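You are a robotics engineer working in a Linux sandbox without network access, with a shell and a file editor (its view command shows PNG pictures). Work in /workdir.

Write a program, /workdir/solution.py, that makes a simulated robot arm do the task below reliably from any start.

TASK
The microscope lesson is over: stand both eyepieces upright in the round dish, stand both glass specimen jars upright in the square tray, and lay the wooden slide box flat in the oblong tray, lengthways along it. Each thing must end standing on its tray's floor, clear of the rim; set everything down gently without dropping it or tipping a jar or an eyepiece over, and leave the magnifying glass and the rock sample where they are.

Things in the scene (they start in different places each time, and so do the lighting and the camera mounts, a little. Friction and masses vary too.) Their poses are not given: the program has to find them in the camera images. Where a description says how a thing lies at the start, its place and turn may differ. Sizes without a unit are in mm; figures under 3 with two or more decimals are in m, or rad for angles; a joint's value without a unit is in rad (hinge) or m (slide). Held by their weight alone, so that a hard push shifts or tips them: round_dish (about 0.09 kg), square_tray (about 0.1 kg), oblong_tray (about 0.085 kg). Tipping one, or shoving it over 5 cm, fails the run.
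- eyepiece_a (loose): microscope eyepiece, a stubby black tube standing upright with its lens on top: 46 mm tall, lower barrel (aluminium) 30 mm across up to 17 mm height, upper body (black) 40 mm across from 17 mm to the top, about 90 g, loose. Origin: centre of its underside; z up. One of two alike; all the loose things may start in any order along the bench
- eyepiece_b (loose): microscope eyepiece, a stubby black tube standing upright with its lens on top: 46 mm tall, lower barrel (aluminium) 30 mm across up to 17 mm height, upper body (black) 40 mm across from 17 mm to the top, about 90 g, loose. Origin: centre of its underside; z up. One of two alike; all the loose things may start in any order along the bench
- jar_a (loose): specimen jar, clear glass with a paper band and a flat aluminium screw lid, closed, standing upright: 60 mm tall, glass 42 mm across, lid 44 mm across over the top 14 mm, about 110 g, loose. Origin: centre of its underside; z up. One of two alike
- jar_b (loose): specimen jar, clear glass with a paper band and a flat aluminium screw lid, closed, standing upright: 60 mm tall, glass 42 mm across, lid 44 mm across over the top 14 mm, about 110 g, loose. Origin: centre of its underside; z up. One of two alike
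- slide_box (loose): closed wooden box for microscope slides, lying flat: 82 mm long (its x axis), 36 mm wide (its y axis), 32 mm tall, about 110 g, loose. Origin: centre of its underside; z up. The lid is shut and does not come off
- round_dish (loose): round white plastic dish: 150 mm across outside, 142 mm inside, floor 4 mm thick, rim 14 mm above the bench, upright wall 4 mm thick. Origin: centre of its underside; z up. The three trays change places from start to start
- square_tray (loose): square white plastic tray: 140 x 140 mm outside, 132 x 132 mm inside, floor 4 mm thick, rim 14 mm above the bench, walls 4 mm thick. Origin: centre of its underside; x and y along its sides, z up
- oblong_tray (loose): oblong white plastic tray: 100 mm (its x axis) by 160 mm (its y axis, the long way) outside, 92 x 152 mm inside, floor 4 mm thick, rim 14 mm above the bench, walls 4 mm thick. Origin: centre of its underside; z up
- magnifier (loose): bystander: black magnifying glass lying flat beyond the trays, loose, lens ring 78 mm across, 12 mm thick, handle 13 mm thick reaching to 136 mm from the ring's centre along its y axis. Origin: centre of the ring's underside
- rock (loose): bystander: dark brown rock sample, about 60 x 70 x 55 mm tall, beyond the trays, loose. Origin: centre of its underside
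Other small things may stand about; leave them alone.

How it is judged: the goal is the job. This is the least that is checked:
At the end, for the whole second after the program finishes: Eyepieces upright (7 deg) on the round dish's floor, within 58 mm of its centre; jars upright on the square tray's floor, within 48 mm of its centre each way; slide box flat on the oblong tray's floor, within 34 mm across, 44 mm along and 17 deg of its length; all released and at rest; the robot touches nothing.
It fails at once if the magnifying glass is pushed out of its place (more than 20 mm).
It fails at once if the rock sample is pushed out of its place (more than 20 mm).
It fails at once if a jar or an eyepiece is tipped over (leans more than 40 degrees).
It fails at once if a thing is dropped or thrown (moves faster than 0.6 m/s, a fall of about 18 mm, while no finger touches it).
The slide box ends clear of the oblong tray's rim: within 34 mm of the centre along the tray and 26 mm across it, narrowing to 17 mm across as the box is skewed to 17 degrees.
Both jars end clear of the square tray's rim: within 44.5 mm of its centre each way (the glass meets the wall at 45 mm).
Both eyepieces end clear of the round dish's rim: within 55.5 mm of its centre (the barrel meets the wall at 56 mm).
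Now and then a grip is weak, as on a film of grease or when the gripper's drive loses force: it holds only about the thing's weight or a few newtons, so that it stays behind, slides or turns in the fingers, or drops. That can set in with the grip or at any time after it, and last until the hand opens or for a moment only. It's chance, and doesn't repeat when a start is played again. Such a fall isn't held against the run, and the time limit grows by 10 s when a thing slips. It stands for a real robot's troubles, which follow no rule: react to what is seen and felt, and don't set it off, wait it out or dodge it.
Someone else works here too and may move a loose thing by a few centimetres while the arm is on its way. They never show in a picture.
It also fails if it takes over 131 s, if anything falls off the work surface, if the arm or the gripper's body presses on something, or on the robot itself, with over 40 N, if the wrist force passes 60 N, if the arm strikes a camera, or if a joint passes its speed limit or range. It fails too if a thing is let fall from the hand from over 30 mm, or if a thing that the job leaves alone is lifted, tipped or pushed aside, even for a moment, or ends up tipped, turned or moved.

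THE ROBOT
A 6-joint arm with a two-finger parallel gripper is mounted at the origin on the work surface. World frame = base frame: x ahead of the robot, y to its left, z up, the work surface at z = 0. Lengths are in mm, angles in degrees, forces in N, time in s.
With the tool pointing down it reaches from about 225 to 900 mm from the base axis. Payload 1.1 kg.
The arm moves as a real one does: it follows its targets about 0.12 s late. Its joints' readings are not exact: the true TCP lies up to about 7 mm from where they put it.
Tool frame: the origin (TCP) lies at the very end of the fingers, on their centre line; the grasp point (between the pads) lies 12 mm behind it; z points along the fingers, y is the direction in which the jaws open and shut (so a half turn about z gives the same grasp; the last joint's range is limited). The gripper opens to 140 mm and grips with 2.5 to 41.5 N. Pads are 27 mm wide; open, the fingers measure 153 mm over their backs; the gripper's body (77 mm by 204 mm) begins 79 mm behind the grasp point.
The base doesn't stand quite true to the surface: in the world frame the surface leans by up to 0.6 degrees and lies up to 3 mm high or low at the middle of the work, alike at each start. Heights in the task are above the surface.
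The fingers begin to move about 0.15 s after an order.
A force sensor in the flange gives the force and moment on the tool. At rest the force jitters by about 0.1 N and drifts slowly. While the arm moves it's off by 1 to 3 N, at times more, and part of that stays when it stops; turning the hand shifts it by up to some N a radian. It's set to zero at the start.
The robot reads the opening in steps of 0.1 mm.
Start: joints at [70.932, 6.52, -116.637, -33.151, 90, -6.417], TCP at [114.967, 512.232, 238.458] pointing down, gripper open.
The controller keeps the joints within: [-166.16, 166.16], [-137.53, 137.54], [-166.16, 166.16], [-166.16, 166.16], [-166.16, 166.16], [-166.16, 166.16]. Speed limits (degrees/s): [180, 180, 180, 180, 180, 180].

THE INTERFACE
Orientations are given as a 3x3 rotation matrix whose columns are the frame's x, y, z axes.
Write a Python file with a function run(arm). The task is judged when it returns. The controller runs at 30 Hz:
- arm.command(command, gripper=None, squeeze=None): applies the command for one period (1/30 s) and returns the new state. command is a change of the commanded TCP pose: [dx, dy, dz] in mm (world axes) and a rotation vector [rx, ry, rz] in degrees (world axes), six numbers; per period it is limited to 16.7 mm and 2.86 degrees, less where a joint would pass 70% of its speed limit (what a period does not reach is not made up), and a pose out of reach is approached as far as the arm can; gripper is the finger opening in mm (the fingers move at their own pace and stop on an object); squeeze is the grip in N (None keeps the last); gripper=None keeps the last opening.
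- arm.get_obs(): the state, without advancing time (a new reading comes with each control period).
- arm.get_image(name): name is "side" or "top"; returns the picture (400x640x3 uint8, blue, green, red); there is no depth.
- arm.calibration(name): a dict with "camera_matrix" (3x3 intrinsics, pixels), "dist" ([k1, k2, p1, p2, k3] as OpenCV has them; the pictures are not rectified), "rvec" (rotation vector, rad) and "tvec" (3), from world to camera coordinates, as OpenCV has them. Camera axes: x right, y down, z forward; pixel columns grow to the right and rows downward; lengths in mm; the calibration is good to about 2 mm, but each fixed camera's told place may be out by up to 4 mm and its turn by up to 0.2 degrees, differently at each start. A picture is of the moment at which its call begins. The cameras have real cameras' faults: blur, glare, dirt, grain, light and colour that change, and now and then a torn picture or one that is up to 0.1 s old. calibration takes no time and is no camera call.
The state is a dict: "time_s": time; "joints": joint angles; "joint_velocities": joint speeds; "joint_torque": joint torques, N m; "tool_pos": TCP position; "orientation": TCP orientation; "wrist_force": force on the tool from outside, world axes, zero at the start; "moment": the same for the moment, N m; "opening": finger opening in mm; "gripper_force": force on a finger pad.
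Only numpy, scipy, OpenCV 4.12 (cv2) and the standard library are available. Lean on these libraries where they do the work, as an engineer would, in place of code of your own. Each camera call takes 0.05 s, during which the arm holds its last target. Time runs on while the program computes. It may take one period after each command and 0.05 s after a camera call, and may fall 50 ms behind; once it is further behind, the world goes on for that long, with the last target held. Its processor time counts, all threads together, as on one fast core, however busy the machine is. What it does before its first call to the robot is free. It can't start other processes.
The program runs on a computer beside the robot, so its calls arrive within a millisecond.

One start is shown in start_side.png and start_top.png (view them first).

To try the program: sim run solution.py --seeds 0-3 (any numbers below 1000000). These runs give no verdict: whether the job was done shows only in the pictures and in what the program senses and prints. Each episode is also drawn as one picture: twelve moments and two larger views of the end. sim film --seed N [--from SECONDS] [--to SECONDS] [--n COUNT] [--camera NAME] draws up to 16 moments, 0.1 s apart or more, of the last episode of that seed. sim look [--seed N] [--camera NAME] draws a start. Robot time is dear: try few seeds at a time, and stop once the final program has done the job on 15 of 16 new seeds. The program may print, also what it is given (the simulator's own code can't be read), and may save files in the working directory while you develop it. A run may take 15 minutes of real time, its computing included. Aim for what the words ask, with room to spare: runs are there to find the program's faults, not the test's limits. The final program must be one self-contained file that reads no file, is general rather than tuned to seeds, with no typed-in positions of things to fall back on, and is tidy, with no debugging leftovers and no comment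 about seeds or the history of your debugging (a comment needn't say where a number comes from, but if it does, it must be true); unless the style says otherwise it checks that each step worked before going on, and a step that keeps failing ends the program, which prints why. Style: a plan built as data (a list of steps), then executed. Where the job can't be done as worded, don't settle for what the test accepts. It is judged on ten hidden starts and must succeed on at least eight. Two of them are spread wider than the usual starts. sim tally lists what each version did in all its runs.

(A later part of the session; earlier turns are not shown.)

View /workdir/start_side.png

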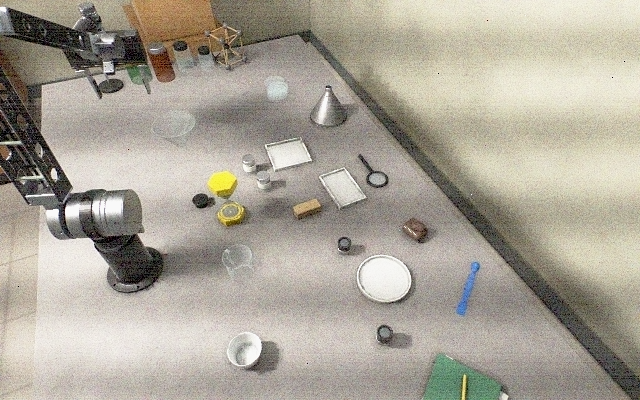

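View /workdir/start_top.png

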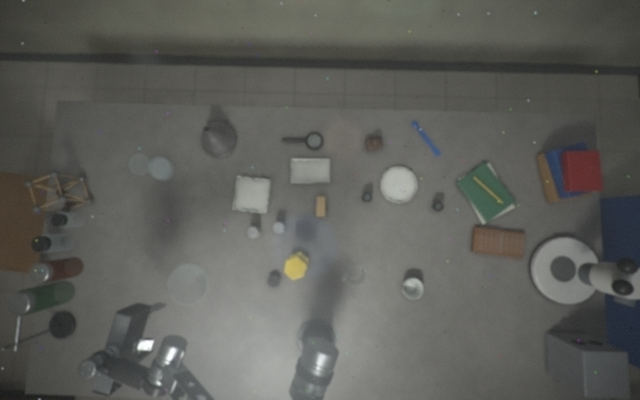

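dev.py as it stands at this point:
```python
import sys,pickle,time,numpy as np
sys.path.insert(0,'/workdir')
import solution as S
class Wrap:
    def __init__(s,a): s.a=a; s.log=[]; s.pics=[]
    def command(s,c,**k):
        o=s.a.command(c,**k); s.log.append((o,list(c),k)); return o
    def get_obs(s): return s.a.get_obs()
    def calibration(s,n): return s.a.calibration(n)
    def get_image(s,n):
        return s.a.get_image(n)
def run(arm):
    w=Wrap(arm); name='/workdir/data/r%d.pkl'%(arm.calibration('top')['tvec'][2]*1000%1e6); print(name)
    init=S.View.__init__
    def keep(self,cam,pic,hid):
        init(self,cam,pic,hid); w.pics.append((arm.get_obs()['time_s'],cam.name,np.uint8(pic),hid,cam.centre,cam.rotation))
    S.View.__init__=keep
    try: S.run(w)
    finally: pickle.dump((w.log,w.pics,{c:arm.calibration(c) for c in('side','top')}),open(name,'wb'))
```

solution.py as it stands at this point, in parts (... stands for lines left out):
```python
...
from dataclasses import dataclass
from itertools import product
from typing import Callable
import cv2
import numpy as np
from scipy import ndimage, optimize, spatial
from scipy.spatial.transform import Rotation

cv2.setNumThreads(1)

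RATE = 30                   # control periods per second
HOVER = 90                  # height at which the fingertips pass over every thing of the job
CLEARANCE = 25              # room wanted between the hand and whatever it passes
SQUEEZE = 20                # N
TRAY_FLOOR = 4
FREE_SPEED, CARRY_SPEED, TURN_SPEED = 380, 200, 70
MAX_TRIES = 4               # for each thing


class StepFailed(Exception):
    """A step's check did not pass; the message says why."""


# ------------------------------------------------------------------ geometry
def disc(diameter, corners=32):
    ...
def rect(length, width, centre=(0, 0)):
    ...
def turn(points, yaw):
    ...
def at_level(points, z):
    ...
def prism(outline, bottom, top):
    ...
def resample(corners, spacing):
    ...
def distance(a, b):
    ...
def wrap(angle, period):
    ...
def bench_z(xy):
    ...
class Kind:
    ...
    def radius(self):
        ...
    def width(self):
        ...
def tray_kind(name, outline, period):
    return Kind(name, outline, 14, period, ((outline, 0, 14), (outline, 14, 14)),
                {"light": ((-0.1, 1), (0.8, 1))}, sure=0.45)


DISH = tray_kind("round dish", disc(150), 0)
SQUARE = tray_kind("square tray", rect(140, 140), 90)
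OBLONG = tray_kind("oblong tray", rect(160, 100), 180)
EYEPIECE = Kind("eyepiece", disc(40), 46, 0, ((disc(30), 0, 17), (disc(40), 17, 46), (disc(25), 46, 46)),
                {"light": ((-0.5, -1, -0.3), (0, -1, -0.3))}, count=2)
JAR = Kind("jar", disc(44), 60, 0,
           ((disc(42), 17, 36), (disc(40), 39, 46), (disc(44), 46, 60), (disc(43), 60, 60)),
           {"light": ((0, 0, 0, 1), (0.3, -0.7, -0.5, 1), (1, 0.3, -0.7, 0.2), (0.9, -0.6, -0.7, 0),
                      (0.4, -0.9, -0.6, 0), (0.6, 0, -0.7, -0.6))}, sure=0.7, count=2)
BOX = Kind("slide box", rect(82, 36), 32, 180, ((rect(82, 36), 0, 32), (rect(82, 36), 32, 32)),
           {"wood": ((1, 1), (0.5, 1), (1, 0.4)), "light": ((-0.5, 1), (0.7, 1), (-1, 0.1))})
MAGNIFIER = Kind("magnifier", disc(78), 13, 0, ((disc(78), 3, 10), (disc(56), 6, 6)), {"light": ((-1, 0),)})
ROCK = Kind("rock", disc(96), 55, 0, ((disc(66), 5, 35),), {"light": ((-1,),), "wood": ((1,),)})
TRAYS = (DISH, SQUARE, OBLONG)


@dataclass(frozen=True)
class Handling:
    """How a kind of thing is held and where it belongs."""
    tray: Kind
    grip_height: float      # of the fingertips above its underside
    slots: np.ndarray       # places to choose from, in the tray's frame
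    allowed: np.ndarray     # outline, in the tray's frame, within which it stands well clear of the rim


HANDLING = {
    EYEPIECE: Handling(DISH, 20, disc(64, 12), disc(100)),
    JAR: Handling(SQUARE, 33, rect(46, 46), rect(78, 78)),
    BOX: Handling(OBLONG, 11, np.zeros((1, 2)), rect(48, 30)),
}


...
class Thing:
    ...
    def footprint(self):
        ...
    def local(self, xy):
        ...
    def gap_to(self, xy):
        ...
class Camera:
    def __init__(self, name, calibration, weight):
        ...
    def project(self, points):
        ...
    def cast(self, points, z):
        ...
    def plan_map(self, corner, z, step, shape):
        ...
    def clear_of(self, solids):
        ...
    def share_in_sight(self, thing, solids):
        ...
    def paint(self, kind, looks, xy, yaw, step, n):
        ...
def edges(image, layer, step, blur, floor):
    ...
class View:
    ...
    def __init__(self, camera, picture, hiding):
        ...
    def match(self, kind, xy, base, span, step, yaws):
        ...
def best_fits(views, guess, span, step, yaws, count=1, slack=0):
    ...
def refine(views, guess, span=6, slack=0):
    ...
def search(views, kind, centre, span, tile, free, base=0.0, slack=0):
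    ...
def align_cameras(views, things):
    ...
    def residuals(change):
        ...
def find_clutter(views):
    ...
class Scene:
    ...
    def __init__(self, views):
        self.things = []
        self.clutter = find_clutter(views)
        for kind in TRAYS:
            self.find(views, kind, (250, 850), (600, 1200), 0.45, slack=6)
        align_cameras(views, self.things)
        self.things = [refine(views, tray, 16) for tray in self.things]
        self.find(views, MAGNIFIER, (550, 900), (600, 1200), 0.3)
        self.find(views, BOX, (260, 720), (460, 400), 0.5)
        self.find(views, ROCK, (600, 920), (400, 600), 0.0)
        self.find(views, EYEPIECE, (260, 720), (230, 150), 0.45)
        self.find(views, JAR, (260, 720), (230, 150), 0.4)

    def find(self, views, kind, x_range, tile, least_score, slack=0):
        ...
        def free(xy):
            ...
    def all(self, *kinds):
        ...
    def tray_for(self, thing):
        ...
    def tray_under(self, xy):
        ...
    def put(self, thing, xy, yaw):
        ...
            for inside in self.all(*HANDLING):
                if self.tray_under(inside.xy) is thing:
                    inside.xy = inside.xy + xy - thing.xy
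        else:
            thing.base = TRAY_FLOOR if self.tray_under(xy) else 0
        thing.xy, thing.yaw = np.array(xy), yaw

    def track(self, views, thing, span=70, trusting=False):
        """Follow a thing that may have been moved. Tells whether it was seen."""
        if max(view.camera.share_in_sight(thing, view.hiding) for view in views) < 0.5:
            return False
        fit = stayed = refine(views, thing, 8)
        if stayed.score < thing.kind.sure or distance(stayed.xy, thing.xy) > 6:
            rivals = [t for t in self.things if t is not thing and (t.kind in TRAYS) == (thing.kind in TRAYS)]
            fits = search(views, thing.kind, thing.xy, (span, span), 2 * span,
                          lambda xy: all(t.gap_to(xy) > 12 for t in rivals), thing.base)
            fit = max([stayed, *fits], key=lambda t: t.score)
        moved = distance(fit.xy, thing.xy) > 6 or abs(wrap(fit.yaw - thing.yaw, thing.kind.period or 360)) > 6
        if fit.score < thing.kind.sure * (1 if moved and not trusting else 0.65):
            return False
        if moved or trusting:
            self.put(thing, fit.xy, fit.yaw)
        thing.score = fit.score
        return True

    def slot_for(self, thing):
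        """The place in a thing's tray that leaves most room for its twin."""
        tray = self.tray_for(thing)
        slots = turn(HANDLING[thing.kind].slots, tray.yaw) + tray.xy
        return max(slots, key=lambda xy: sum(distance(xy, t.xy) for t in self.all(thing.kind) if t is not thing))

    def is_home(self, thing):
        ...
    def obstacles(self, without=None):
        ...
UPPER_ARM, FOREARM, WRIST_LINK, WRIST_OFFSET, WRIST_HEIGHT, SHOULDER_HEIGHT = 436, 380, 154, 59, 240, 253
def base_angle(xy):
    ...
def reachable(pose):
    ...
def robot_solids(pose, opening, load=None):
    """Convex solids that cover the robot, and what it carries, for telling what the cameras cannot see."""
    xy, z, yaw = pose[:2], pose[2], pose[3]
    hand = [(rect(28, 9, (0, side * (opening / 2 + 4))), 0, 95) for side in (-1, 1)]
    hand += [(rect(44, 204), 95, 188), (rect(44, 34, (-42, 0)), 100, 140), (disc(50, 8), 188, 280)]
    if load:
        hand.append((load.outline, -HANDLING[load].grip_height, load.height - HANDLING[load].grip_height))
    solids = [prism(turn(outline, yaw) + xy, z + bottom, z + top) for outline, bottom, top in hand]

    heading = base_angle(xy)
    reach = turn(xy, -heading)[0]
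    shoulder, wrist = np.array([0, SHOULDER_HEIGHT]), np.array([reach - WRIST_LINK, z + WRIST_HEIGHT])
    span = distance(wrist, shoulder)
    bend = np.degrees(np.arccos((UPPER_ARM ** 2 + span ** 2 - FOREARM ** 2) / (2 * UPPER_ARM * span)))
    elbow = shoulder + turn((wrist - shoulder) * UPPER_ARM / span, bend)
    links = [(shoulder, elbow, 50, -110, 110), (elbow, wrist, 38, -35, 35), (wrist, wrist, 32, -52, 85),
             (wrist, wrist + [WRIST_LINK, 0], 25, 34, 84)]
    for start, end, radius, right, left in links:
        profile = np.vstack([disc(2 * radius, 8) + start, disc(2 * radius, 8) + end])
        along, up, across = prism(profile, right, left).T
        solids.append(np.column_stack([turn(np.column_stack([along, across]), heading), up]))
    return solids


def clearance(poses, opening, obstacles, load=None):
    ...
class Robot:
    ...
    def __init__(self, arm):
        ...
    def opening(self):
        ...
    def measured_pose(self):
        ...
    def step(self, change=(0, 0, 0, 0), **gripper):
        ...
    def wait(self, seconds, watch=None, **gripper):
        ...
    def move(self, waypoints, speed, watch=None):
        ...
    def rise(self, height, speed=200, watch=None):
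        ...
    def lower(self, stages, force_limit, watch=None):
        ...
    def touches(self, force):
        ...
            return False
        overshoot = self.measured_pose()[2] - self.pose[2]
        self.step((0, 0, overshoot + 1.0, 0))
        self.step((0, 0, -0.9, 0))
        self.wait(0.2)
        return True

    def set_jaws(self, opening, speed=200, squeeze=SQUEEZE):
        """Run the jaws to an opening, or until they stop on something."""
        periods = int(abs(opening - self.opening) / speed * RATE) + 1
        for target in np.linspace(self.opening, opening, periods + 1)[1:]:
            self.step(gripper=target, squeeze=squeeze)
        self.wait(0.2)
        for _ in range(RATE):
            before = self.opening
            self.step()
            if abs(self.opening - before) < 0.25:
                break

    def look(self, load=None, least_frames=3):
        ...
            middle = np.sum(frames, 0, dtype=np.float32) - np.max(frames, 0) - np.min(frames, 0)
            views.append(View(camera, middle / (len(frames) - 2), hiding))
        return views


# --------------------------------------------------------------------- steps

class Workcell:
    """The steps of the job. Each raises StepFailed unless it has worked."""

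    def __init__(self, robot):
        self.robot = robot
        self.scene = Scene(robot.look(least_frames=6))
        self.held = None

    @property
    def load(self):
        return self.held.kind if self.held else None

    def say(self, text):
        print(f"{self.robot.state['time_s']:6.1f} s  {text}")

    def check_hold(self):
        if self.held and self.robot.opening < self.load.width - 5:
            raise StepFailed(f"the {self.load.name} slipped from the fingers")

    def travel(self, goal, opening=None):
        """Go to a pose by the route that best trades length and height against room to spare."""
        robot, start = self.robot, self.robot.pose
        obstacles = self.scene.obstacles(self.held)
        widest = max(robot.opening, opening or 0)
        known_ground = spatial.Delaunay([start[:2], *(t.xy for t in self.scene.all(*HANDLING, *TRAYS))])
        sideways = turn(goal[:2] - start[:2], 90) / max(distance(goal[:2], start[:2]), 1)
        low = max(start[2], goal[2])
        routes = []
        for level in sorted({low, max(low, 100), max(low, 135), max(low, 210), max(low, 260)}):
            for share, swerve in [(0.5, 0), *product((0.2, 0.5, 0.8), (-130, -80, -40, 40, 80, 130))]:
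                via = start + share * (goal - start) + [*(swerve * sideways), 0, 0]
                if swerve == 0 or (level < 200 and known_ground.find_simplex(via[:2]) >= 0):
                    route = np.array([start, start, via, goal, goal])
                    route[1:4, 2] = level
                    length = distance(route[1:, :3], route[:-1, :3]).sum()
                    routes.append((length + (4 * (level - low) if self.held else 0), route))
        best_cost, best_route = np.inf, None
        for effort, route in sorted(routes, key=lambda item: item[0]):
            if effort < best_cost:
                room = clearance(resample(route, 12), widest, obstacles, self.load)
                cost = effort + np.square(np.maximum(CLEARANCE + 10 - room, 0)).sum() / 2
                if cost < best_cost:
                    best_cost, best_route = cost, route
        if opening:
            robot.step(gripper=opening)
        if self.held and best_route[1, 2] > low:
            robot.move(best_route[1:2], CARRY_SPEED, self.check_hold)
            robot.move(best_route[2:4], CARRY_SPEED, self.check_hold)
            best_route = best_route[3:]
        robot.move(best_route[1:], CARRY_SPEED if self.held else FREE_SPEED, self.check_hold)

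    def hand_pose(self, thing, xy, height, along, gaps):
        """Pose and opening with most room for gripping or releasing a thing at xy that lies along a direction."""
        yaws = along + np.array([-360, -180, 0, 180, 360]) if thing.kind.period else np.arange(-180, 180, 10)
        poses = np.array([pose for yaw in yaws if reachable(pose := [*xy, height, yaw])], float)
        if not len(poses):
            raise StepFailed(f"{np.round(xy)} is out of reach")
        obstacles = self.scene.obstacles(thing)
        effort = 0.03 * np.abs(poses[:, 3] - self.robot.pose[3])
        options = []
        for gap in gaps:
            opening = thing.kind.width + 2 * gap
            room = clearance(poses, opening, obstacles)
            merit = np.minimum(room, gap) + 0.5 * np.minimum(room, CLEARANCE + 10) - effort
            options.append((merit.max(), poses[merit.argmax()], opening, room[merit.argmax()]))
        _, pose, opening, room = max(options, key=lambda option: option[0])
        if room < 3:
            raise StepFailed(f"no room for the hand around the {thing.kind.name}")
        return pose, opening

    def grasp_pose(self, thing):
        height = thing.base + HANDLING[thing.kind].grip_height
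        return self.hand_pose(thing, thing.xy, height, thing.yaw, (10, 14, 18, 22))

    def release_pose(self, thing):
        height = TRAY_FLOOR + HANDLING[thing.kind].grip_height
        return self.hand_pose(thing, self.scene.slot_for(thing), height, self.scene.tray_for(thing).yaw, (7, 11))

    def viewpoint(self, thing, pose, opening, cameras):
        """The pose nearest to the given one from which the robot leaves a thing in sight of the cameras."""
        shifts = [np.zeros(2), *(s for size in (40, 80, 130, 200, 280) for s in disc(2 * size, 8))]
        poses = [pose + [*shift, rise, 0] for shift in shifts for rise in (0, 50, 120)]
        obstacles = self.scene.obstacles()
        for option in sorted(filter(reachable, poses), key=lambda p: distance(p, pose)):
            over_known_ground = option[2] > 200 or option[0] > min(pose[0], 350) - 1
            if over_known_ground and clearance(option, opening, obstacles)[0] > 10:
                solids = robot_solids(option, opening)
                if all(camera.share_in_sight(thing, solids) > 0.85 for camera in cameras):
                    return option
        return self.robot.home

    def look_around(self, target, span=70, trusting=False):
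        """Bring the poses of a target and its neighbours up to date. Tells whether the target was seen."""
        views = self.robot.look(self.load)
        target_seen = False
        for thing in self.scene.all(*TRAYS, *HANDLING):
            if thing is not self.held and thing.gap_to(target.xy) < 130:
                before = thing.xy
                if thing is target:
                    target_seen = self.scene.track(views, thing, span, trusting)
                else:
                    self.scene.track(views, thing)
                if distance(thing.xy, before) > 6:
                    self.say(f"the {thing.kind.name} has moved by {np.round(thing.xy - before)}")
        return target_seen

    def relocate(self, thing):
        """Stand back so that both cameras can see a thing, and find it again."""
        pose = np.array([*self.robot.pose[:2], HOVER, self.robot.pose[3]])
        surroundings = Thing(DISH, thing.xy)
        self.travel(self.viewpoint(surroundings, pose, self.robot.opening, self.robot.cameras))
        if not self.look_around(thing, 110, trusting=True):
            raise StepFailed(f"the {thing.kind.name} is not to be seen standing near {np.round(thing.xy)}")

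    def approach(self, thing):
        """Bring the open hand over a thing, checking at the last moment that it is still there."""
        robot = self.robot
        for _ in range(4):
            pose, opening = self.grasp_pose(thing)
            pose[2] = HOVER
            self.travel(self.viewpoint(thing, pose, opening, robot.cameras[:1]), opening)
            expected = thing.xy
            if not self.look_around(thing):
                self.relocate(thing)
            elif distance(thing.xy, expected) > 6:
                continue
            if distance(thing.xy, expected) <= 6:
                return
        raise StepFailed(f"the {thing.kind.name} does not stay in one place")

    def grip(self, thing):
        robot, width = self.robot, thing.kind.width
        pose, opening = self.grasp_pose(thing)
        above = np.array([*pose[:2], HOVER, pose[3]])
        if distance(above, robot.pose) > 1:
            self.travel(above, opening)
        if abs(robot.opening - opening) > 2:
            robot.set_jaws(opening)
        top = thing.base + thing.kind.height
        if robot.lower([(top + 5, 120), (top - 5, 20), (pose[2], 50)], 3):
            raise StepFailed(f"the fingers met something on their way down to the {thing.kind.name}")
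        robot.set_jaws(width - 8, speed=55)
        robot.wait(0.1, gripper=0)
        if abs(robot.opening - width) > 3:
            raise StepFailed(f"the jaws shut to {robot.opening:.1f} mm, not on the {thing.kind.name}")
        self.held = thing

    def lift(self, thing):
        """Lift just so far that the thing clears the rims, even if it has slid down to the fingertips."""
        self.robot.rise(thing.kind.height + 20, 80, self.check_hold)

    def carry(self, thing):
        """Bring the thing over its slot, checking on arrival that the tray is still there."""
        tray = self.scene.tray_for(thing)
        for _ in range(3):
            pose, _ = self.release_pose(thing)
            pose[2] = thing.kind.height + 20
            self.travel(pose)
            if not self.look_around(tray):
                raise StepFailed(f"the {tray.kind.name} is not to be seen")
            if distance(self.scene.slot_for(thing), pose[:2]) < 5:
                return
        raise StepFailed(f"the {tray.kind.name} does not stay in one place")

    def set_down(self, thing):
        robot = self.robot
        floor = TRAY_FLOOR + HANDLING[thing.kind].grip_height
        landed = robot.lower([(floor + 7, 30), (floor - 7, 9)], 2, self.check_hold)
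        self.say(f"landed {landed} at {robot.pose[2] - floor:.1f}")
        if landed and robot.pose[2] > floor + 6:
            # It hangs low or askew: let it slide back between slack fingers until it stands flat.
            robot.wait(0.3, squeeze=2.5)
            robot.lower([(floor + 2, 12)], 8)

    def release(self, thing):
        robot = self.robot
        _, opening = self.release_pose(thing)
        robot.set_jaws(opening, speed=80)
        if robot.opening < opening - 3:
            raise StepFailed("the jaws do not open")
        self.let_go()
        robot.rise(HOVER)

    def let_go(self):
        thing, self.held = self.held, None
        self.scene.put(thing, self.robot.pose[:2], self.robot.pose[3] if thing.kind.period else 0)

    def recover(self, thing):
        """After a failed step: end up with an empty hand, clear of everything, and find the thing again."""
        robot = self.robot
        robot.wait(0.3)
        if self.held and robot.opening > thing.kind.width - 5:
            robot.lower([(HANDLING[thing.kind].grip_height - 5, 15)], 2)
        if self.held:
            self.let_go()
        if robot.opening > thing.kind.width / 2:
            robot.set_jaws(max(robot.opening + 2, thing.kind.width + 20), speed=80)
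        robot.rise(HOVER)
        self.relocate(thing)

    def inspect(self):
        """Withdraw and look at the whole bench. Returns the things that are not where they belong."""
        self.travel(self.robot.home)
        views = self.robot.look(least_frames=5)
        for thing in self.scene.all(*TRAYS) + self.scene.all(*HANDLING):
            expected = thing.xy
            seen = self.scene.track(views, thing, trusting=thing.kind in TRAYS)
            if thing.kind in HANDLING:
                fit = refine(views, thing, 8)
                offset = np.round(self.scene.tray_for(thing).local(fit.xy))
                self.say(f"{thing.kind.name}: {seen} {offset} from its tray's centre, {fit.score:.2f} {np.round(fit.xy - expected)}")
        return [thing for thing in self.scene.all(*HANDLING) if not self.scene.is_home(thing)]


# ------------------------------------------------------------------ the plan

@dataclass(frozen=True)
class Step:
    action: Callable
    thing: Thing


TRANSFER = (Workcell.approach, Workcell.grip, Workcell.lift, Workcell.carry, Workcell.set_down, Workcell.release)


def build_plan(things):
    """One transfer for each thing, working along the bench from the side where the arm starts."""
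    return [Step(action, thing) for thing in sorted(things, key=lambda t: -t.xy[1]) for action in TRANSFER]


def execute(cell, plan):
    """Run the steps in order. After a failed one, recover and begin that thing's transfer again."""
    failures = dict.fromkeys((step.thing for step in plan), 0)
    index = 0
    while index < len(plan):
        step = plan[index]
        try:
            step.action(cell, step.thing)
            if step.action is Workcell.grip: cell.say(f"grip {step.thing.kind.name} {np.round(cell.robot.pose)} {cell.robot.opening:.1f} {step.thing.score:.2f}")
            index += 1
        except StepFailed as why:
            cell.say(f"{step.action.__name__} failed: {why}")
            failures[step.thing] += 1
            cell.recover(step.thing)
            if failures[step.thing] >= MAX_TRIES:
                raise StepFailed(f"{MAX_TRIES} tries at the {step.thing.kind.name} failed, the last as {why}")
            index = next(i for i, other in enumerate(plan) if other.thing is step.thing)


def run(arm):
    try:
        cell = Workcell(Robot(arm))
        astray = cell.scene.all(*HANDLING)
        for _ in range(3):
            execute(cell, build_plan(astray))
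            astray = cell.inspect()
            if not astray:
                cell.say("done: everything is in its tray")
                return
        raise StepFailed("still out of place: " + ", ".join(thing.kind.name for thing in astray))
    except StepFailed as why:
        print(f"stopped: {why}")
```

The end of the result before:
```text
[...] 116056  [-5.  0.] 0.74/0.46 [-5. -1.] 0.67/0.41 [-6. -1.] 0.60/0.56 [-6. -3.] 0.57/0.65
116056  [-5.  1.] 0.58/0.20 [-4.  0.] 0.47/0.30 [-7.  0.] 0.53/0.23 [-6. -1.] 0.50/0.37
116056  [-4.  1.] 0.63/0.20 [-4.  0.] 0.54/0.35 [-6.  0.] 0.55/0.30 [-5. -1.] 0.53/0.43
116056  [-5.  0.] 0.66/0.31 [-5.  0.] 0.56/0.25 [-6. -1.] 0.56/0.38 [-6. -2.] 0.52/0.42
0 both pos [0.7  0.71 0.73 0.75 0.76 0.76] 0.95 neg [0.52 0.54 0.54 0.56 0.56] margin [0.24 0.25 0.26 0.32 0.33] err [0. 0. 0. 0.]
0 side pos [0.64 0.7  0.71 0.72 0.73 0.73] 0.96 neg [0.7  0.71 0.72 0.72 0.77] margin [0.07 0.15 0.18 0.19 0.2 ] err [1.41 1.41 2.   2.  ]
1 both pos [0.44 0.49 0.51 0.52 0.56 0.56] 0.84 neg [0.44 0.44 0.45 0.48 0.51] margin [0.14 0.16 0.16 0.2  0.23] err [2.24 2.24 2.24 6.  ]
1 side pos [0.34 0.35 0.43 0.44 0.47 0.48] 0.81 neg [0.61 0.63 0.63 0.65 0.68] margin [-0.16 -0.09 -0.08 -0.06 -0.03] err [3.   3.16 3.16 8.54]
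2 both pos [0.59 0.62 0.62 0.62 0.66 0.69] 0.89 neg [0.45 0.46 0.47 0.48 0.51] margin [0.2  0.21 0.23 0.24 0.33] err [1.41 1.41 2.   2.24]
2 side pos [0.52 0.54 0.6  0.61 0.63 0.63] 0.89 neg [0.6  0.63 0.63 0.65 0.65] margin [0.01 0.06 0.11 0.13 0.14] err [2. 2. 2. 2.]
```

```bash
cd /workdir; python3 - <<'E'
s=open('solution.py').read()
def rep(a,b):
    global s
    assert s.count(a)==1,(s.count(a),a)
    s=s.replace(a,b)
def between(a,b,new):
    global s
    i=s.index(a);j=s.index(b,i) if b else len(s)
    s=s[:i]+new+s[j:]
rep('''(0.6, 0, -0.7, -0.6))}, sure=0.7, count=2)''','''(0.6, 0, -0.7, -0.6)),
            "outline": ((0, 0, 0, 1), (0, 0, -0.6, 0.6))}, sure=0.62, count=2)''')
rep('''MAX_TRIES = 4               # for each thing
''','''GUARDED_SPEED = 28          # mm/s at which an unexpected contact stays well below the wrist's limit
MAX_TRIES = 5               # for each thing
TIME_LIMIT = 131            # s
''')
rep('''FREE_SPEED, CARRY_SPEED, TURN_SPEED = 380, 200, 70
''','''FREE_SPEED = 400            # mm/s
CARRY_SPEED = 200           # mm/s
TURN_SPEED = 75             # degrees/s
''')
rep("    grip_height: float      # of the fingertips above its underside","    grip_heights: tuple     # of the fingertips above its underside, the preferred one first")
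rep("Handling(DISH, 20,","Handling(DISH, (20,),");rep("Handling(SQUARE, 33,","Handling(SQUARE, (33,),");rep("Handling(OBLONG, 11,","Handling(OBLONG, (11, 20),")
rep("        hand.append((load.outline, -HANDLING[load].grip_height, load.height - HANDLING[load].grip_height))",
"        below = HANDLING[load].grip_heights[0]\n        hand.append((load.outline, -below, load.height - below))")
rep("self.find(views, JAR, (260, 720), (230, 150), 0.4)","self.find(views, JAR, (260, 720), (230, 150), 0.38)")
between("    def track(self","    def slot_for",'''    def track(self, views, thing, span, lenient=False):
        """Follow a thing that may have been moved by up to the span. Tells whether it was seen."""
        if max(view.camera.share_in_sight(thing, view.hiding) for view in views) < 0.5:
            return False
        sure = thing.kind.sure
        fit = refine(views, thing, 9)
        if span or fit.score < sure or distance(fit.xy, thing.xy) > 7:
            rivals = [t for t in self.things if t is not thing and (t.kind in TRAYS) == (thing.kind in TRAYS)]
            others = search(views, thing.kind, thing.xy, (span or NUDGE,) * 2, 2 * (span or NUDGE),
                            lambda xy: all(t.gap_to(xy) > 12 for t in rivals), thing.base)
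            if others and others[0].score > fit.score:
                other = others[0]
                clearly = other.score > max(sure, fit.score + 0.15)
                if not (clearly or lenient or distance(other.xy, fit.xy) < 12):
                    return False
                fit = other
        if fit.score < 0.6 * sure:
            return False
        skew = wrap(fit.yaw - thing.yaw, thing.kind.period or 360)
        if lenient or distance(fit.xy, thing.xy) > 5 or abs(skew) > 5:
            self.put(thing, fit.xy, fit.yaw)
        thing.score = fit.score
        return True

''')
rep('''TRAY_FLOOR = 4
''','''TRAY_FLOOR = 4
NUDGE = 70                  # how far from its last known place a thing is looked for
''')
rep("def track(self, views, thing, span, lenient=False):","def track(self, views, thing, span=0, lenient=False):")
rep('''"""Follow a thing that may have been moved by up to the span. Tells whether it was seen."""''',
'''"""Follow a thing that may have been moved, and tell whether it was seen.

        Given a span, its surroundings are searched even if it seems to have stayed.
        Lenient takes the best fit there even if it is not clearly the best.
        """''')
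rep('''    def set_jaws(self, opening, speed=200, squeeze=SQUEEZE):''','''    def set_jaws(self, opening, speed=200, squeeze=None):''')
between("class Workcell:",None,'''class Workcell:
    """The steps of the job. Each raises StepFailed unless it has worked."""

    def __init__(self, robot):
        self.robot = robot
        self.scene = Scene(robot.look(least_frames=6))
        self.held = None
        self.grip_height = 0.0
        self.weak_periods = 0

    @property
    def load(self):
        return self.held.kind if self.held else None

    def say(self, text):
        print(f"{self.robot.state['time_s']:6.1f} s  {text}")

    # What the fingers feel.

    def grip_is_weak(self):
        return self.robot.state["gripper_force"] < 0.6 * SQUEEZE

    def check_hold(self):
        if self.held and self.robot.opening < self.load.width - 3.5:
            name = self.load.name
            self.let_go()
            raise StepFailed(f"the {name} slipped from the fingers")

    def check_grip(self):
        """As check_hold, but also give up a grip that stays weak, once there is free ground to put the thing on."""
        self.check_hold()
        self.weak_periods = self.weak_periods + 1 if self.held and self.grip_is_weak() else 0
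        if self.weak_periods > 4:
            x, y, _, yaw = self.robot.pose
            pose = np.array([x, y, self.grip_height, yaw])
            if clearance(pose, self.load.width + 20, self.scene.obstacles(self.held), self.load)[0] > 8:
                raise StepFailed(f"the grip on the {self.load.name} has gone weak")

    def let_go(self):
        thing, self.held = self.held, None
        x, y, _, yaw = self.robot.measured_pose()
        self.scene.put(thing, np.array([x, y]), yaw if thing.kind.period else 0)

    # Choosing poses and routes.

    def routes(self, goal):
        """(effort, waypoints) of the ways to a pose: at several heights, straight or with a swerve."""
        start = self.robot.pose
        known_ground = spatial.Delaunay([t.xy for t in self.scene.all(*HANDLING, *TRAYS)], qhull_options="QJ")
        sideways = turn(goal[:2] - start[:2], 90) / max(distance(goal[:2], start[:2]), 1)
        lowest = max(start[2], goal[2])
        for level in {max(lowest, height) for height in (0, 100, 140, 220, 270)}:
            for share, swerve in [(0.5, 0), *product((0.2, 0.5, 0.8), (-130, -80, -40, 40, 80, 130))]:
                via = start + share * (goal - start) + [*(swerve * sideways), 0, 0]
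                if swerve == 0 or known_ground.find_simplex(via[:2]) >= 0:
                    route = np.array([start, start, via, goal, goal])
                    route[1:4, 2] = level
                    length = distance(route[1:, :3], route[:-1, :3]).sum()
                    yield length + (6 * (level - lowest) if self.held else 0), route

    def travel(self, goal, opening=None):
        """Go to a pose by the route that best trades length and height against room to spare."""
        robot = self.robot
        obstacles = self.scene.obstacles(self.held)
        rims = spatial.KDTree(obstacles[obstacles[:, 2] == DISH.height, :2])
        best_cost, best = np.inf, None
        for cost, route in sorted(self.routes(goal), key=lambda item: item[0]):
            if cost < best_cost:
                poses = resample(route, 12)
                room = clearance(poses, max(robot.opening, opening or 0), obstacles, self.load)
                cost += np.square(np.maximum(CLEARANCE - room, 0)).sum() / 2
                if self.held:
                    cost += 15 * (rims.query(poses[:, :2])[0] < 20).sum()
                if cost < best_cost:
                    best_cost, best = cost, route
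        if opening:
            robot.step(gripper=opening)
        if not self.held:
            robot.move(best[1:], FREE_SPEED)
            return
        for leg in (best[1:2], best[2:4], best[4:]):
            if distance(leg[-1], robot.pose) > 1:
                robot.move(leg, CARRY_SPEED, self.check_grip)

    def hand_pose(self, thing, xy, along, heights, gaps):
        """(pose, opening, room) with most room for the open hand around a thing at xy lying along a direction."""
        yaws = along + np.array([-360, -180, 0, 180, 360]) if thing.kind.period else np.arange(-180, 180, 10)
        poses = np.array([pose for z, yaw in product(heights, yaws) if reachable(pose := [*xy, z, yaw])], float)
        if not len(poses):
            raise StepFailed(f"{np.round(xy)} is out of reach")
        obstacles = self.scene.obstacles(thing)
        effort = 0.03 * np.abs(poses[:, 3] - self.robot.pose[3])
        effort += 2.5 * (poses[:, 2] - heights[0])
        options = []
        for gap in gaps:
            opening = thing.kind.width + 2 * gap
            room = clearance(poses, opening, obstacles)
            merit = np.minimum(room, gap) + 0.5 * np.minimum(room, CLEARANCE) - 50 * (room < 6) - effort
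            options.append((merit.max(), poses[merit.argmax()], opening, room[merit.argmax()]))
        return max(options, key=lambda option: option[0])[1:]

    def grasp_pose(self, thing):
        heights = thing.base + np.array(HANDLING[thing.kind].grip_heights)
        return self.hand_pose(thing, thing.xy, thing.yaw, heights, (10, 14, 18, 22))

    def release_pose(self, thing):
        xy, along = self.scene.slot_for(thing), self.scene.tray_for(thing).yaw
        return self.hand_pose(thing, xy, along, [TRAY_FLOOR + self.grip_height], (7, 11))

    def viewpoint(self, thing, pose, opening, cameras):
        """The pose nearest to the given one from which the robot leaves a thing in sight of the cameras."""
        shifts = [np.zeros(2), *(s for size in (40, 80, 130, 200, 280) for s in disc(2 * size, 8))]
        poses = [pose + [*shift, rise, 0] for shift in shifts for rise in (0, 50, 120)]
        obstacles = self.scene.obstacles()
        for option in sorted(filter(reachable, poses), key=lambda p: distance(p, pose)):
            over_known_ground = option[2] > 200 or min(pose[0], 350) - 1 < option[0] < max(pose[0], 700) + 1
            if over_known_ground and clearance(option, opening, obstacles)[0] > 10:
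                solids = robot_solids(option, opening)
                if all(camera.share_in_sight(thing, solids) > 0.85 for camera in cameras):
                    return option
        return self.robot.home

    # Looking.

    def look_at(self, target, radius, span=NUDGE, lenient=False):
        """Update the poses of a target and of what stands within a radius of it. Tells whether it was seen."""
        views = self.robot.look(self.load)
        target_seen = False
        for thing in self.scene.all(*TRAYS) + self.scene.all(*HANDLING):
            before = thing.xy
            if thing is target:
                target_seen = self.scene.track(views, thing, span, lenient)
            elif thing is not self.held and thing.gap_to(target.xy) < radius:
                self.scene.track(views, thing)
            if distance(thing.xy, before) > 10:
                self.say(f"the {thing.kind.name} has moved by {np.round(thing.xy - before)}")
        return target_seen

    def relocate(self, thing):
        """Stand back so that both cameras can see a thing, and find it again."""
        pose = np.array([*self.robot.pose[:2], HOVER, self.robot.pose[3]])
        surroundings = Thing(DISH, thing.xy)
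        self.travel(self.viewpoint(surroundings, pose, self.robot.opening, self.robot.cameras))
        if not self.look_at(thing, 130, span=90, lenient=True):
            raise StepFailed(f"the {thing.kind.name} is not to be seen standing near {np.round(thing.xy)}")

    # The steps of a transfer.

    def approach(self, thing):
        """Bring the open hand over a thing, checking at the last moment that it is still there."""
        for _ in range(4):
            pose, opening, _ = self.grasp_pose(thing)
            pose[2] = HOVER
            self.travel(self.viewpoint(thing, pose, opening, self.robot.cameras[:1]), opening)
            expected = thing.xy
            if not self.look_at(thing, np.inf):
                self.relocate(thing)
            if distance(thing.xy, expected) < 10:
                return
        raise StepFailed(f"the {thing.kind.name} does not stay in one place")

    def grip(self, thing):
        robot, width = self.robot, thing.kind.width
        pose, opening, room = self.grasp_pose(thing)
        if room < 2:
            raise StepFailed(f"no room for the hand around the {thing.kind.name}")
        above = np.array([*pose[:2], HOVER, pose[3]])
        if distance(above, robot.pose) > 1:
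            self.travel(above, opening)
        if abs(robot.opening - opening) > 2:
            robot.set_jaws(opening)
        top = thing.base + thing.kind.height
        if robot.lower([(top + 6, 120), (top - 3, 20), (pose[2], GUARDED_SPEED)], 3):
            raise StepFailed(f"the fingers met something on their way down to the {thing.kind.name}")
        # The short stroke past the thing keeps the jaws from flicking it away should it slide out.
        robot.set_jaws(width - 7, speed=60, squeeze=SQUEEZE)
        if abs(robot.opening - width) > 3:
            raise StepFailed(f"the jaws shut to {robot.opening:.1f} mm, not on the {thing.kind.name}")
        if self.grip_is_weak():
            raise StepFailed(f"the grip on the {thing.kind.name} is weak")
        self.held, self.grip_height, self.weak_periods = thing, pose[2] - thing.base, 0

    def lift(self, thing):
        """Lift just so far that the thing clears the rims, even if it has slid down to the fingertips."""
        self.robot.rise(thing.kind.height + RIM_PASS, 80, self.check_grip)

    def carry(self, thing):
        """Bring the thing over its slot, checking on arrival that the tray is still there."""
        tray = self.scene.tray_for(thing)
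        for _ in range(3):
            pose, _, room = self.release_pose(thing)
            if room < 2:
                raise StepFailed(f"no room for the hand in the {tray.kind.name}")
            pose[2] = thing.kind.height + RIM_PASS
            self.travel(pose)
            if not self.look_at(tray, 60):
                raise StepFailed(f"the {tray.kind.name} is not to be seen")
            if distance(self.scene.slot_for(thing), pose[:2]) < 7:
                return
        raise StepFailed(f"the {tray.kind.name} does not stay in one place")

    def put_down(self, floor):
        """Lower the held thing until it stands on a floor of the given height. Tells whether that was felt."""
        robot, height = self.robot, floor + self.grip_height
        landed = robot.lower([(height + 6, GUARDED_SPEED), (height - 8, 10)], 2, self.check_hold)
        if landed and robot.pose[2] > height + 6:
            # It hangs low or askew: let it slide back between slack fingers until it stands flat.
            robot.wait(0.2, squeeze=2.5)
            robot.lower([(height + 2, 12)], 8)
        return landed

    def set_down(self, thing):
        # In a weak grip the thing slides up the fingers as it lands, with too little force to be felt.
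        if not self.put_down(TRAY_FLOOR) and not self.grip_is_weak():
            raise StepFailed(f"the {thing.kind.name} did not meet the tray's floor")
        self.say(f"landed at {self.robot.pose[2] - TRAY_FLOOR - self.grip_height:.1f} {self.robot.pose.round()}")

    def release(self, thing):
        _, opening, _ = self.hand_pose(thing, self.robot.pose[:2], self.robot.pose[3], self.robot.pose[2:3], (7, 11))
        self.robot.set_jaws(opening, speed=90)
        if self.robot.opening < opening - 3:
            raise StepFailed("the jaws do not open")
        self.let_go()
        self.robot.rise(HOVER)

    def confirm(self, thing):
        """See that the thing stands in its tray."""
        robot = self.robot
        view = self.viewpoint(thing, robot.pose, robot.opening, robot.cameras[:1])
        if distance(view, robot.pose) > 1:
            self.travel(view)
        if not self.look_at(thing, 0, span=0):
            self.say(f"the {thing.kind.name} was felt to land but cannot be made out from here")
        elif not self.scene.is_home(thing):
            raise StepFailed(f"the {thing.kind.name} is not well inside its tray")

    # Between transfers.

    def recover(self, thing):
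        """After a failed step: get to an empty hand, clear of everything, knowing where the thing is."""
        robot = self.robot
        try:
            robot.wait(0.2, self.check_hold)
            if self.held:
                self.put_down(TRAY_FLOOR if self.scene.tray_under(robot.pose[:2]) else 0)
                self.let_go()
        except StepFailed as why:
            self.say(str(why))
        if robot.opening < thing.kind.width + 14:
            robot.set_jaws(thing.kind.width + 20, speed=90)
        robot.rise(HOVER)

    def inspect(self):
        """Withdraw and look at the whole bench. Returns the things that are not where they belong."""
        if self.robot.state["time_s"] < TIME_LIMIT - 8:
            self.travel(self.robot.home)
            views = self.robot.look()
            for thing in self.scene.all(*TRAYS) + self.scene.all(*HANDLING):
                seen = self.scene.track(views, thing)
                if thing.kind in HANDLING:
                    tray = self.scene.tray_for(thing)
                    offset = np.round(tray.local(refine(views, thing).xy))
                    self.say(f"{thing.kind.name} at {offset} in the {tray.kind.name}{'' if seen else ' (unsure)'} {thing.score:.2f}")
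        return [thing for thing in self.scene.all(*HANDLING) if not self.scene.is_home(thing)]


# ------------------------------------------------------------------ the plan

@dataclass(frozen=True)
class Step:
    action: Callable
    thing: Thing


TRANSFER = (Workcell.approach, Workcell.grip, Workcell.lift, Workcell.carry,
            Workcell.set_down, Workcell.release, Workcell.confirm)


def build_plan(cell, things):
    """A transfer for each thing, along the bench from where the arm starts; hemmed-in things come last."""
    def order(thing):
        pose, _, room = cell.grasp_pose(thing)
        return room < 10 or pose[2] > thing.base + HANDLING[thing.kind].grip_heights[0], -thing.xy[1]

    return [Step(action, thing) for thing in sorted(things, key=order) for action in TRANSFER]


def execute(cell, plan):
    """Run the steps in order. After a failed one, recover and begin that thing's transfer again."""
    failures = dict.fromkeys((step.thing for step in plan), 0)
    index = 0
    while index < len(plan):
        step = plan[index]
        try:
            step.action(cell, step.thing)
            if step.action is Workcell.grip: cell.say(f"grip {step.thing.kind.name} {np.round(cell.robot.pose)} {cell.robot.opening:.1f} {step.thing.score:.2f}")
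            index += 1
        except StepFailed as why:
            cell.say(f"{step.action.__name__} failed: {why}")
            cell.recover(step.thing)
            failures[step.thing] += 1
            if failures[step.thing] >= MAX_TRIES:
                raise StepFailed(f"{MAX_TRIES} tries at the {step.thing.kind.name} failed; the last: {why}")
            index = next(i for i, other in enumerate(plan) if other.thing is step.thing)


def run(arm):
    try:
        cell = Workcell(Robot(arm))
        astray = cell.scene.all(*HANDLING)
        for _ in range(3):
            execute(cell, build_plan(cell, astray))
            astray = cell.inspect()
            if not astray:
                cell.say("done: everything is in its tray")
                return
        raise StepFailed("still out of place: " + ", ".join(thing.kind.name for thing in astray))
    except StepFailed as why:
        print(f"stopped: {why}")
''')
rep("CLEARANCE = 25              #","RIM_PASS = 20               # height at which something clears the trays' rims\nCLEARANCE = 38              #")
rep('''"""After a failed step: get to an empty hand, clear of everything, knowing where the thing is."""''','''"""After a failed step: put down whatever is held and raise the empty hand clear of everything."""''')
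open('solution.py','w').write(s)
E
time sim run dev.py --seeds 8-13
```

```text
seed 8: ran (89.23 s, 10.08 s of it while the program computed)
  peaks (forces smoothed over 0.04 s; joint_speed as a share of its limit): {'wrist_N': 3.26, 'joint_speed': 0.41}; upsets: ['eyepiece_a was moved 16 mm at 20.8 s']
  printed:
    /workdir/data/r138794.pkl
      11.9 s  grip slide box [442. 288.  11.  28.] 36.0 0.85
      17.6 s  landed at -0.0 [644. 178.  15.  78.]
      21.4 s  the eyepiece has moved by [ 9. 13.]
      26.5 s  grip jar [411. 150.  33.   0.] 43.4 0.92
      35.7 s  landed at 0.6 [ 515. -393.   38.   -0.]
      45.1 s  grip eyepiece [468.  -2.  20.  -0.] 39.6 0.79
      50.9 s  landed at 0.1 [720. -56.  24.  -0.]
      59.8 s  grip jar [ 544. -154.   33.    0.] 43.4 0.86
      65.3 s  landed at 3.8 [ 557. -343.   41.   50.]
      74.3 s  grip eyepiece [ 362. -382.   20.   50.] 39.6 0.70
      81.1 s  landed at -0.6 [664. -88.  23.  30.]
      86.3 s  slide box at [4. 4.] in the oblong tray 0.84
      86.3 s  eyepiece at [27. 16.] in the round dish 0.61
      86.3 s  eyepiece at [-31. -17.] in the round dish 0.71
      86.3 s  jar at [-20. -24.] in the square tray 0.57
      86.3 s  jar at [23. 25.] in the square tray 0.45
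      86.3 s  done: everything is in its tray
seed 9: ran (98.07 s, 12.78 s of it while the program computed)
  peaks (forces smoothed over 0.04 s; joint_speed as a share of its limit): {'wrist_N': 2.99, 'joint_speed': 0.38}; upsets: ['eyepiece_a was moved 22 mm at 50.3 s']
  printed:
    /workdir/data/r135810.pkl
      12.0 s  grip eyepiece [471. 326.  20.  80.] 39.6 0.71
      17.5 s  landed at 0.0 [680. 280.  24.  80.]
      25.3 s  grip jar [341. 282.  33.  80.] 43.3 0.85
      31.9 s  landed at -0.4 [637.  82.  37.  80.]
      40.6 s  grip slide box [441.  26.  11.   2.] 36.0 0.87
      46.6 s  landed at 0.4 [ 638. -202.   15.  -82.]
      50.8 s  the eyepiece has moved by [-19. -11.]
      55.1 s  grip jar [ 449. -241.   33.  -90.] 43.4 0.95
      61.3 s  landed at 0.7 [ 583.   46.   38. -140.]
      69.8 s  grip eyepiece [ 367. -325.   20. -140.] 39.6 0.76
      70.8 s  carry failed: the grip on the eyepiece has gone weak
      79.9 s  grip eyepiece [ 367. -325.   20. -140.] 39.6 0.76
      89.4 s  landed at -0.2 [ 648.  224.   24. -120.]
      95.2 s  slide box at [ 6. -2.] in the oblong tray 0.83
      95.2 s  eyepiece at [-21. -28.] in the round dish 0.66
      95.2 s  eyepiece at [12. 29.] in the round dish 0.62
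      95.2 s  jar at [-24.  29.] in the square tray 0.44
      95.2 s  jar at [ 24. -20.] in the square tray 0.45
      95.2 s  done: everything is in its tray
seed 10: ran (92.97 s, 10.35 s of it while the program computed)
  peaks (forces smoothed over 0.04 s; joint_speed as a share of its limit): {'wrist_N': 3.21, 'joint_speed': 0.53}
  printed:
    /workdir/data/r166964.pkl
      11.1 s  grip slide box [463. 312.  11. 134.] 36.0 0.92
      17.0 s  landed at -0.3 [540.  94.  15.  92.]
      24.7 s  grip eyepiece [386. 261.  20.  90.] 39.6 0.67
      32.1 s  landed at -0.2 [ 696. -114.   24.    0.]
      41.6 s  grip jar [452. -55.  33.  -0.] 43.4 0.79
      49.1 s  landed at 0.5 [660. 327.  38.   0.]
      59.7 s  grip eyepiece [ 524. -114.   20.    0.] 39.6 0.74
      64.9 s  landed at 0.1 [ 632. -114.   24.   -0.]
      74.5 s  grip jar [ 510. -351.   33.   -0.] 43.3 0.82
      84.7 s  landed at -0.1 [620. 277.  37.  50.]
      86.1 s  the jar was felt to land but cannot be made out from here
      89.9 s  slide box at [-1.  2.] in the oblong tray 0.79
      89.9 s  eyepiece at [27.  4.] in the round dish 0.68
      89.9 s  eyepiece at [-32.   4.] in the round dish 0.71
      89.9 s  jar at [21. 27.] in the square tray (unsure) 0.46
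      89.9 s  jar at [-26. -22.] in the square tray (unsure) 0.82
      89.9 s  done: everything is in its tray
seed 11: ran (98.41 s, 11.61 s of it while the program computed)
  peaks (forces smoothed over 0.04 s; joint_speed as a share of its limit): {'wrist_N': 5.3, 'joint_speed': 0.31}
  printed:
    /workdir/data/r145893.pkl
      13.1 s  grip eyepiece [400. 260.  20.  80.] 39.6 0.61
      22.6 s  landed at -0.2 [ 540. -174.   24.   80.]
      31.5 s  grip jar [393. 184.  33.  80.] 43.4 0.85
      38.0 s  landed at 0.4 [556. 328.  37.  80.]
      39.4 s  the jar was felt to land but cannot be made out from here
      47.4 s  grip jar [ 417. -103.   33.   80.] 43.4 0.80
      54.8 s  landed at 0.5 [508. 284.  38.  50.]
      64.7 s  grip eyepiece [ 396. -243.   20.   50.] 39.6 0.70
      70.2 s  landed at -0.0 [ 484. -206.   24.   40.]
      81.4 s  grip slide box [ 326. -340.   11.  -42.] 36.1 0.64
      89.0 s  landed at -0.3 [500.  96.  15. -92.]
      95.2 s  slide box at [2. 3.] in the oblong tray 0.67
      95.2 s  eyepiece at [-30. -15.] in the round dish 0.67
      95.2 s  eyepiece at [26. 18.] in the round dish 0.62
      95.2 s  jar at [-28. -24.] in the square tray 0.47
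      95.2 s  jar at [17. 27.] in the square tray (unsure) 0.85
      95.2 s  done: everything is in its tray
seed 12: ran (93.56 s, 11.12 s of it while the program computed)
  peaks (forces smoothed over 0.04 s; joint_speed as a share of its limit): {'wrist_N': 3.9, 'joint_speed': 0.44}
  printed:
    /workdir/data/r132395.pkl
      11.3 s  grip jar [389. 476.  33.  80.] 43.3 0.72
      19.8 s  landed at -1.1 [697. -87.  36.  80.]
      28.3 s  grip eyepiece [474. 188.  20.  80.] 39.6 0.73
      33.8 s  landed at 0.4 [552. 320.  24.  80.]
      42.6 s  grip slide box [545.  13.  11. -14.] 36.2 0.80
      48.3 s  landed at 0.3 [670.  74.  15. -82.]
      56.5 s  grip jar [ 530. -133.   33.  -80.] 43.4 0.99
      57.0 s  lift failed: the jar slipped from the fingers
      63.8 s  grip jar [ 530. -133.   33.  -80.] 43.4 1.01
      69.7 s  landed at 0.1 [ 655. -137.   37. -120.]
      77.6 s  grip eyepiece [ 492. -233.   20. -120.] 39.6 0.68
      84.8 s  landed at 0.2 [552. 256.  24. -90.]
      90.4 s  slide box at [2. 3.] in the oblong tray 0.77
      90.4 s  eyepiece at [ -6. -33.] in the round dish 0.67
      90.4 s  eyepiece at [-7. 32.] in the round dish 0.56
      90.4 s  jar at [-29. -21.] in the square tray 0.65
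      90.4 s  jar at [19. 30.] in the square tray 0.52
      90.4 s  done: everything is in its tray
seed 13: ran (83.31 s, 9.64 s of it while the program computed)
  peaks (forces smoothed over 0.04 s; joint_speed as a share of its limit): {'wrist_N': 3.63, 'joint_speed': 0.37}; upsets: ['eyepiece_a was moved 32 mm at 32.4 s']
  printed:
    /workdir/data/r152598.pkl
      10.7 s  grip eyepiece [371. 349.  20.  80.] 39.6 0.70
      16.5 s  landed at -0.5 [578. 146.  23.  80.]
      23.8 s  grip jar [357. 239.  33.  80.] 43.4 0.91
      29.6 s  landed at 0.3 [541. 349.  37.  80.]
      33.3 s  the eyepiece has moved by [-17. -27.]
      38.9 s  grip eyepiece [ 420. -127.   20.   80.] 39.6 0.70
      44.5 s  landed at 0.1 [546.  90.  24.  60.]
      51.7 s  grip jar [ 551. -151.   33.   80.] 43.4 0.87
      60.5 s  landed at 0.4 [579. 295.  37. 120.]
      68.9 s  grip slide box [ 554. -247.   11.   74.] 36.0 0.93
      74.3 s  landed at -0.1 [ 700. -162.   15.   92.]
      80.5 s  slide box at [ 0. -0.] in the oblong tray 0.86
      80.5 s  eyepiece at [-20. -28.] in the round dish 0.72
      80.5 s  eyepiece at [13. 30.] in the round dish 0.66
      80.5 s  jar at [-23. -22.] in the square tray 0.70
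      80.5 s  jar at [24. 27.] in the square tray 0.79
      80.5 s  done: everything is in its tray
seed 8 drawn, picture: /workdir/pics/film_80_8.png
seed 9 drawn, picture: /workdir/pics/film_80_9.png
seed 10 drawn, picture: /workdir/pics/film_80_10.png
seed 11 drawn, picture: /workdir/pics/film_80_11.png
seed 12 drawn, picture: /workdir/pics/film_80_12.png
seed 13 drawn, picture: /workdir/pics/film_80_13.png
6 run

real	6m8.257s
user	0m0.037s
sys	0m0.007s
```

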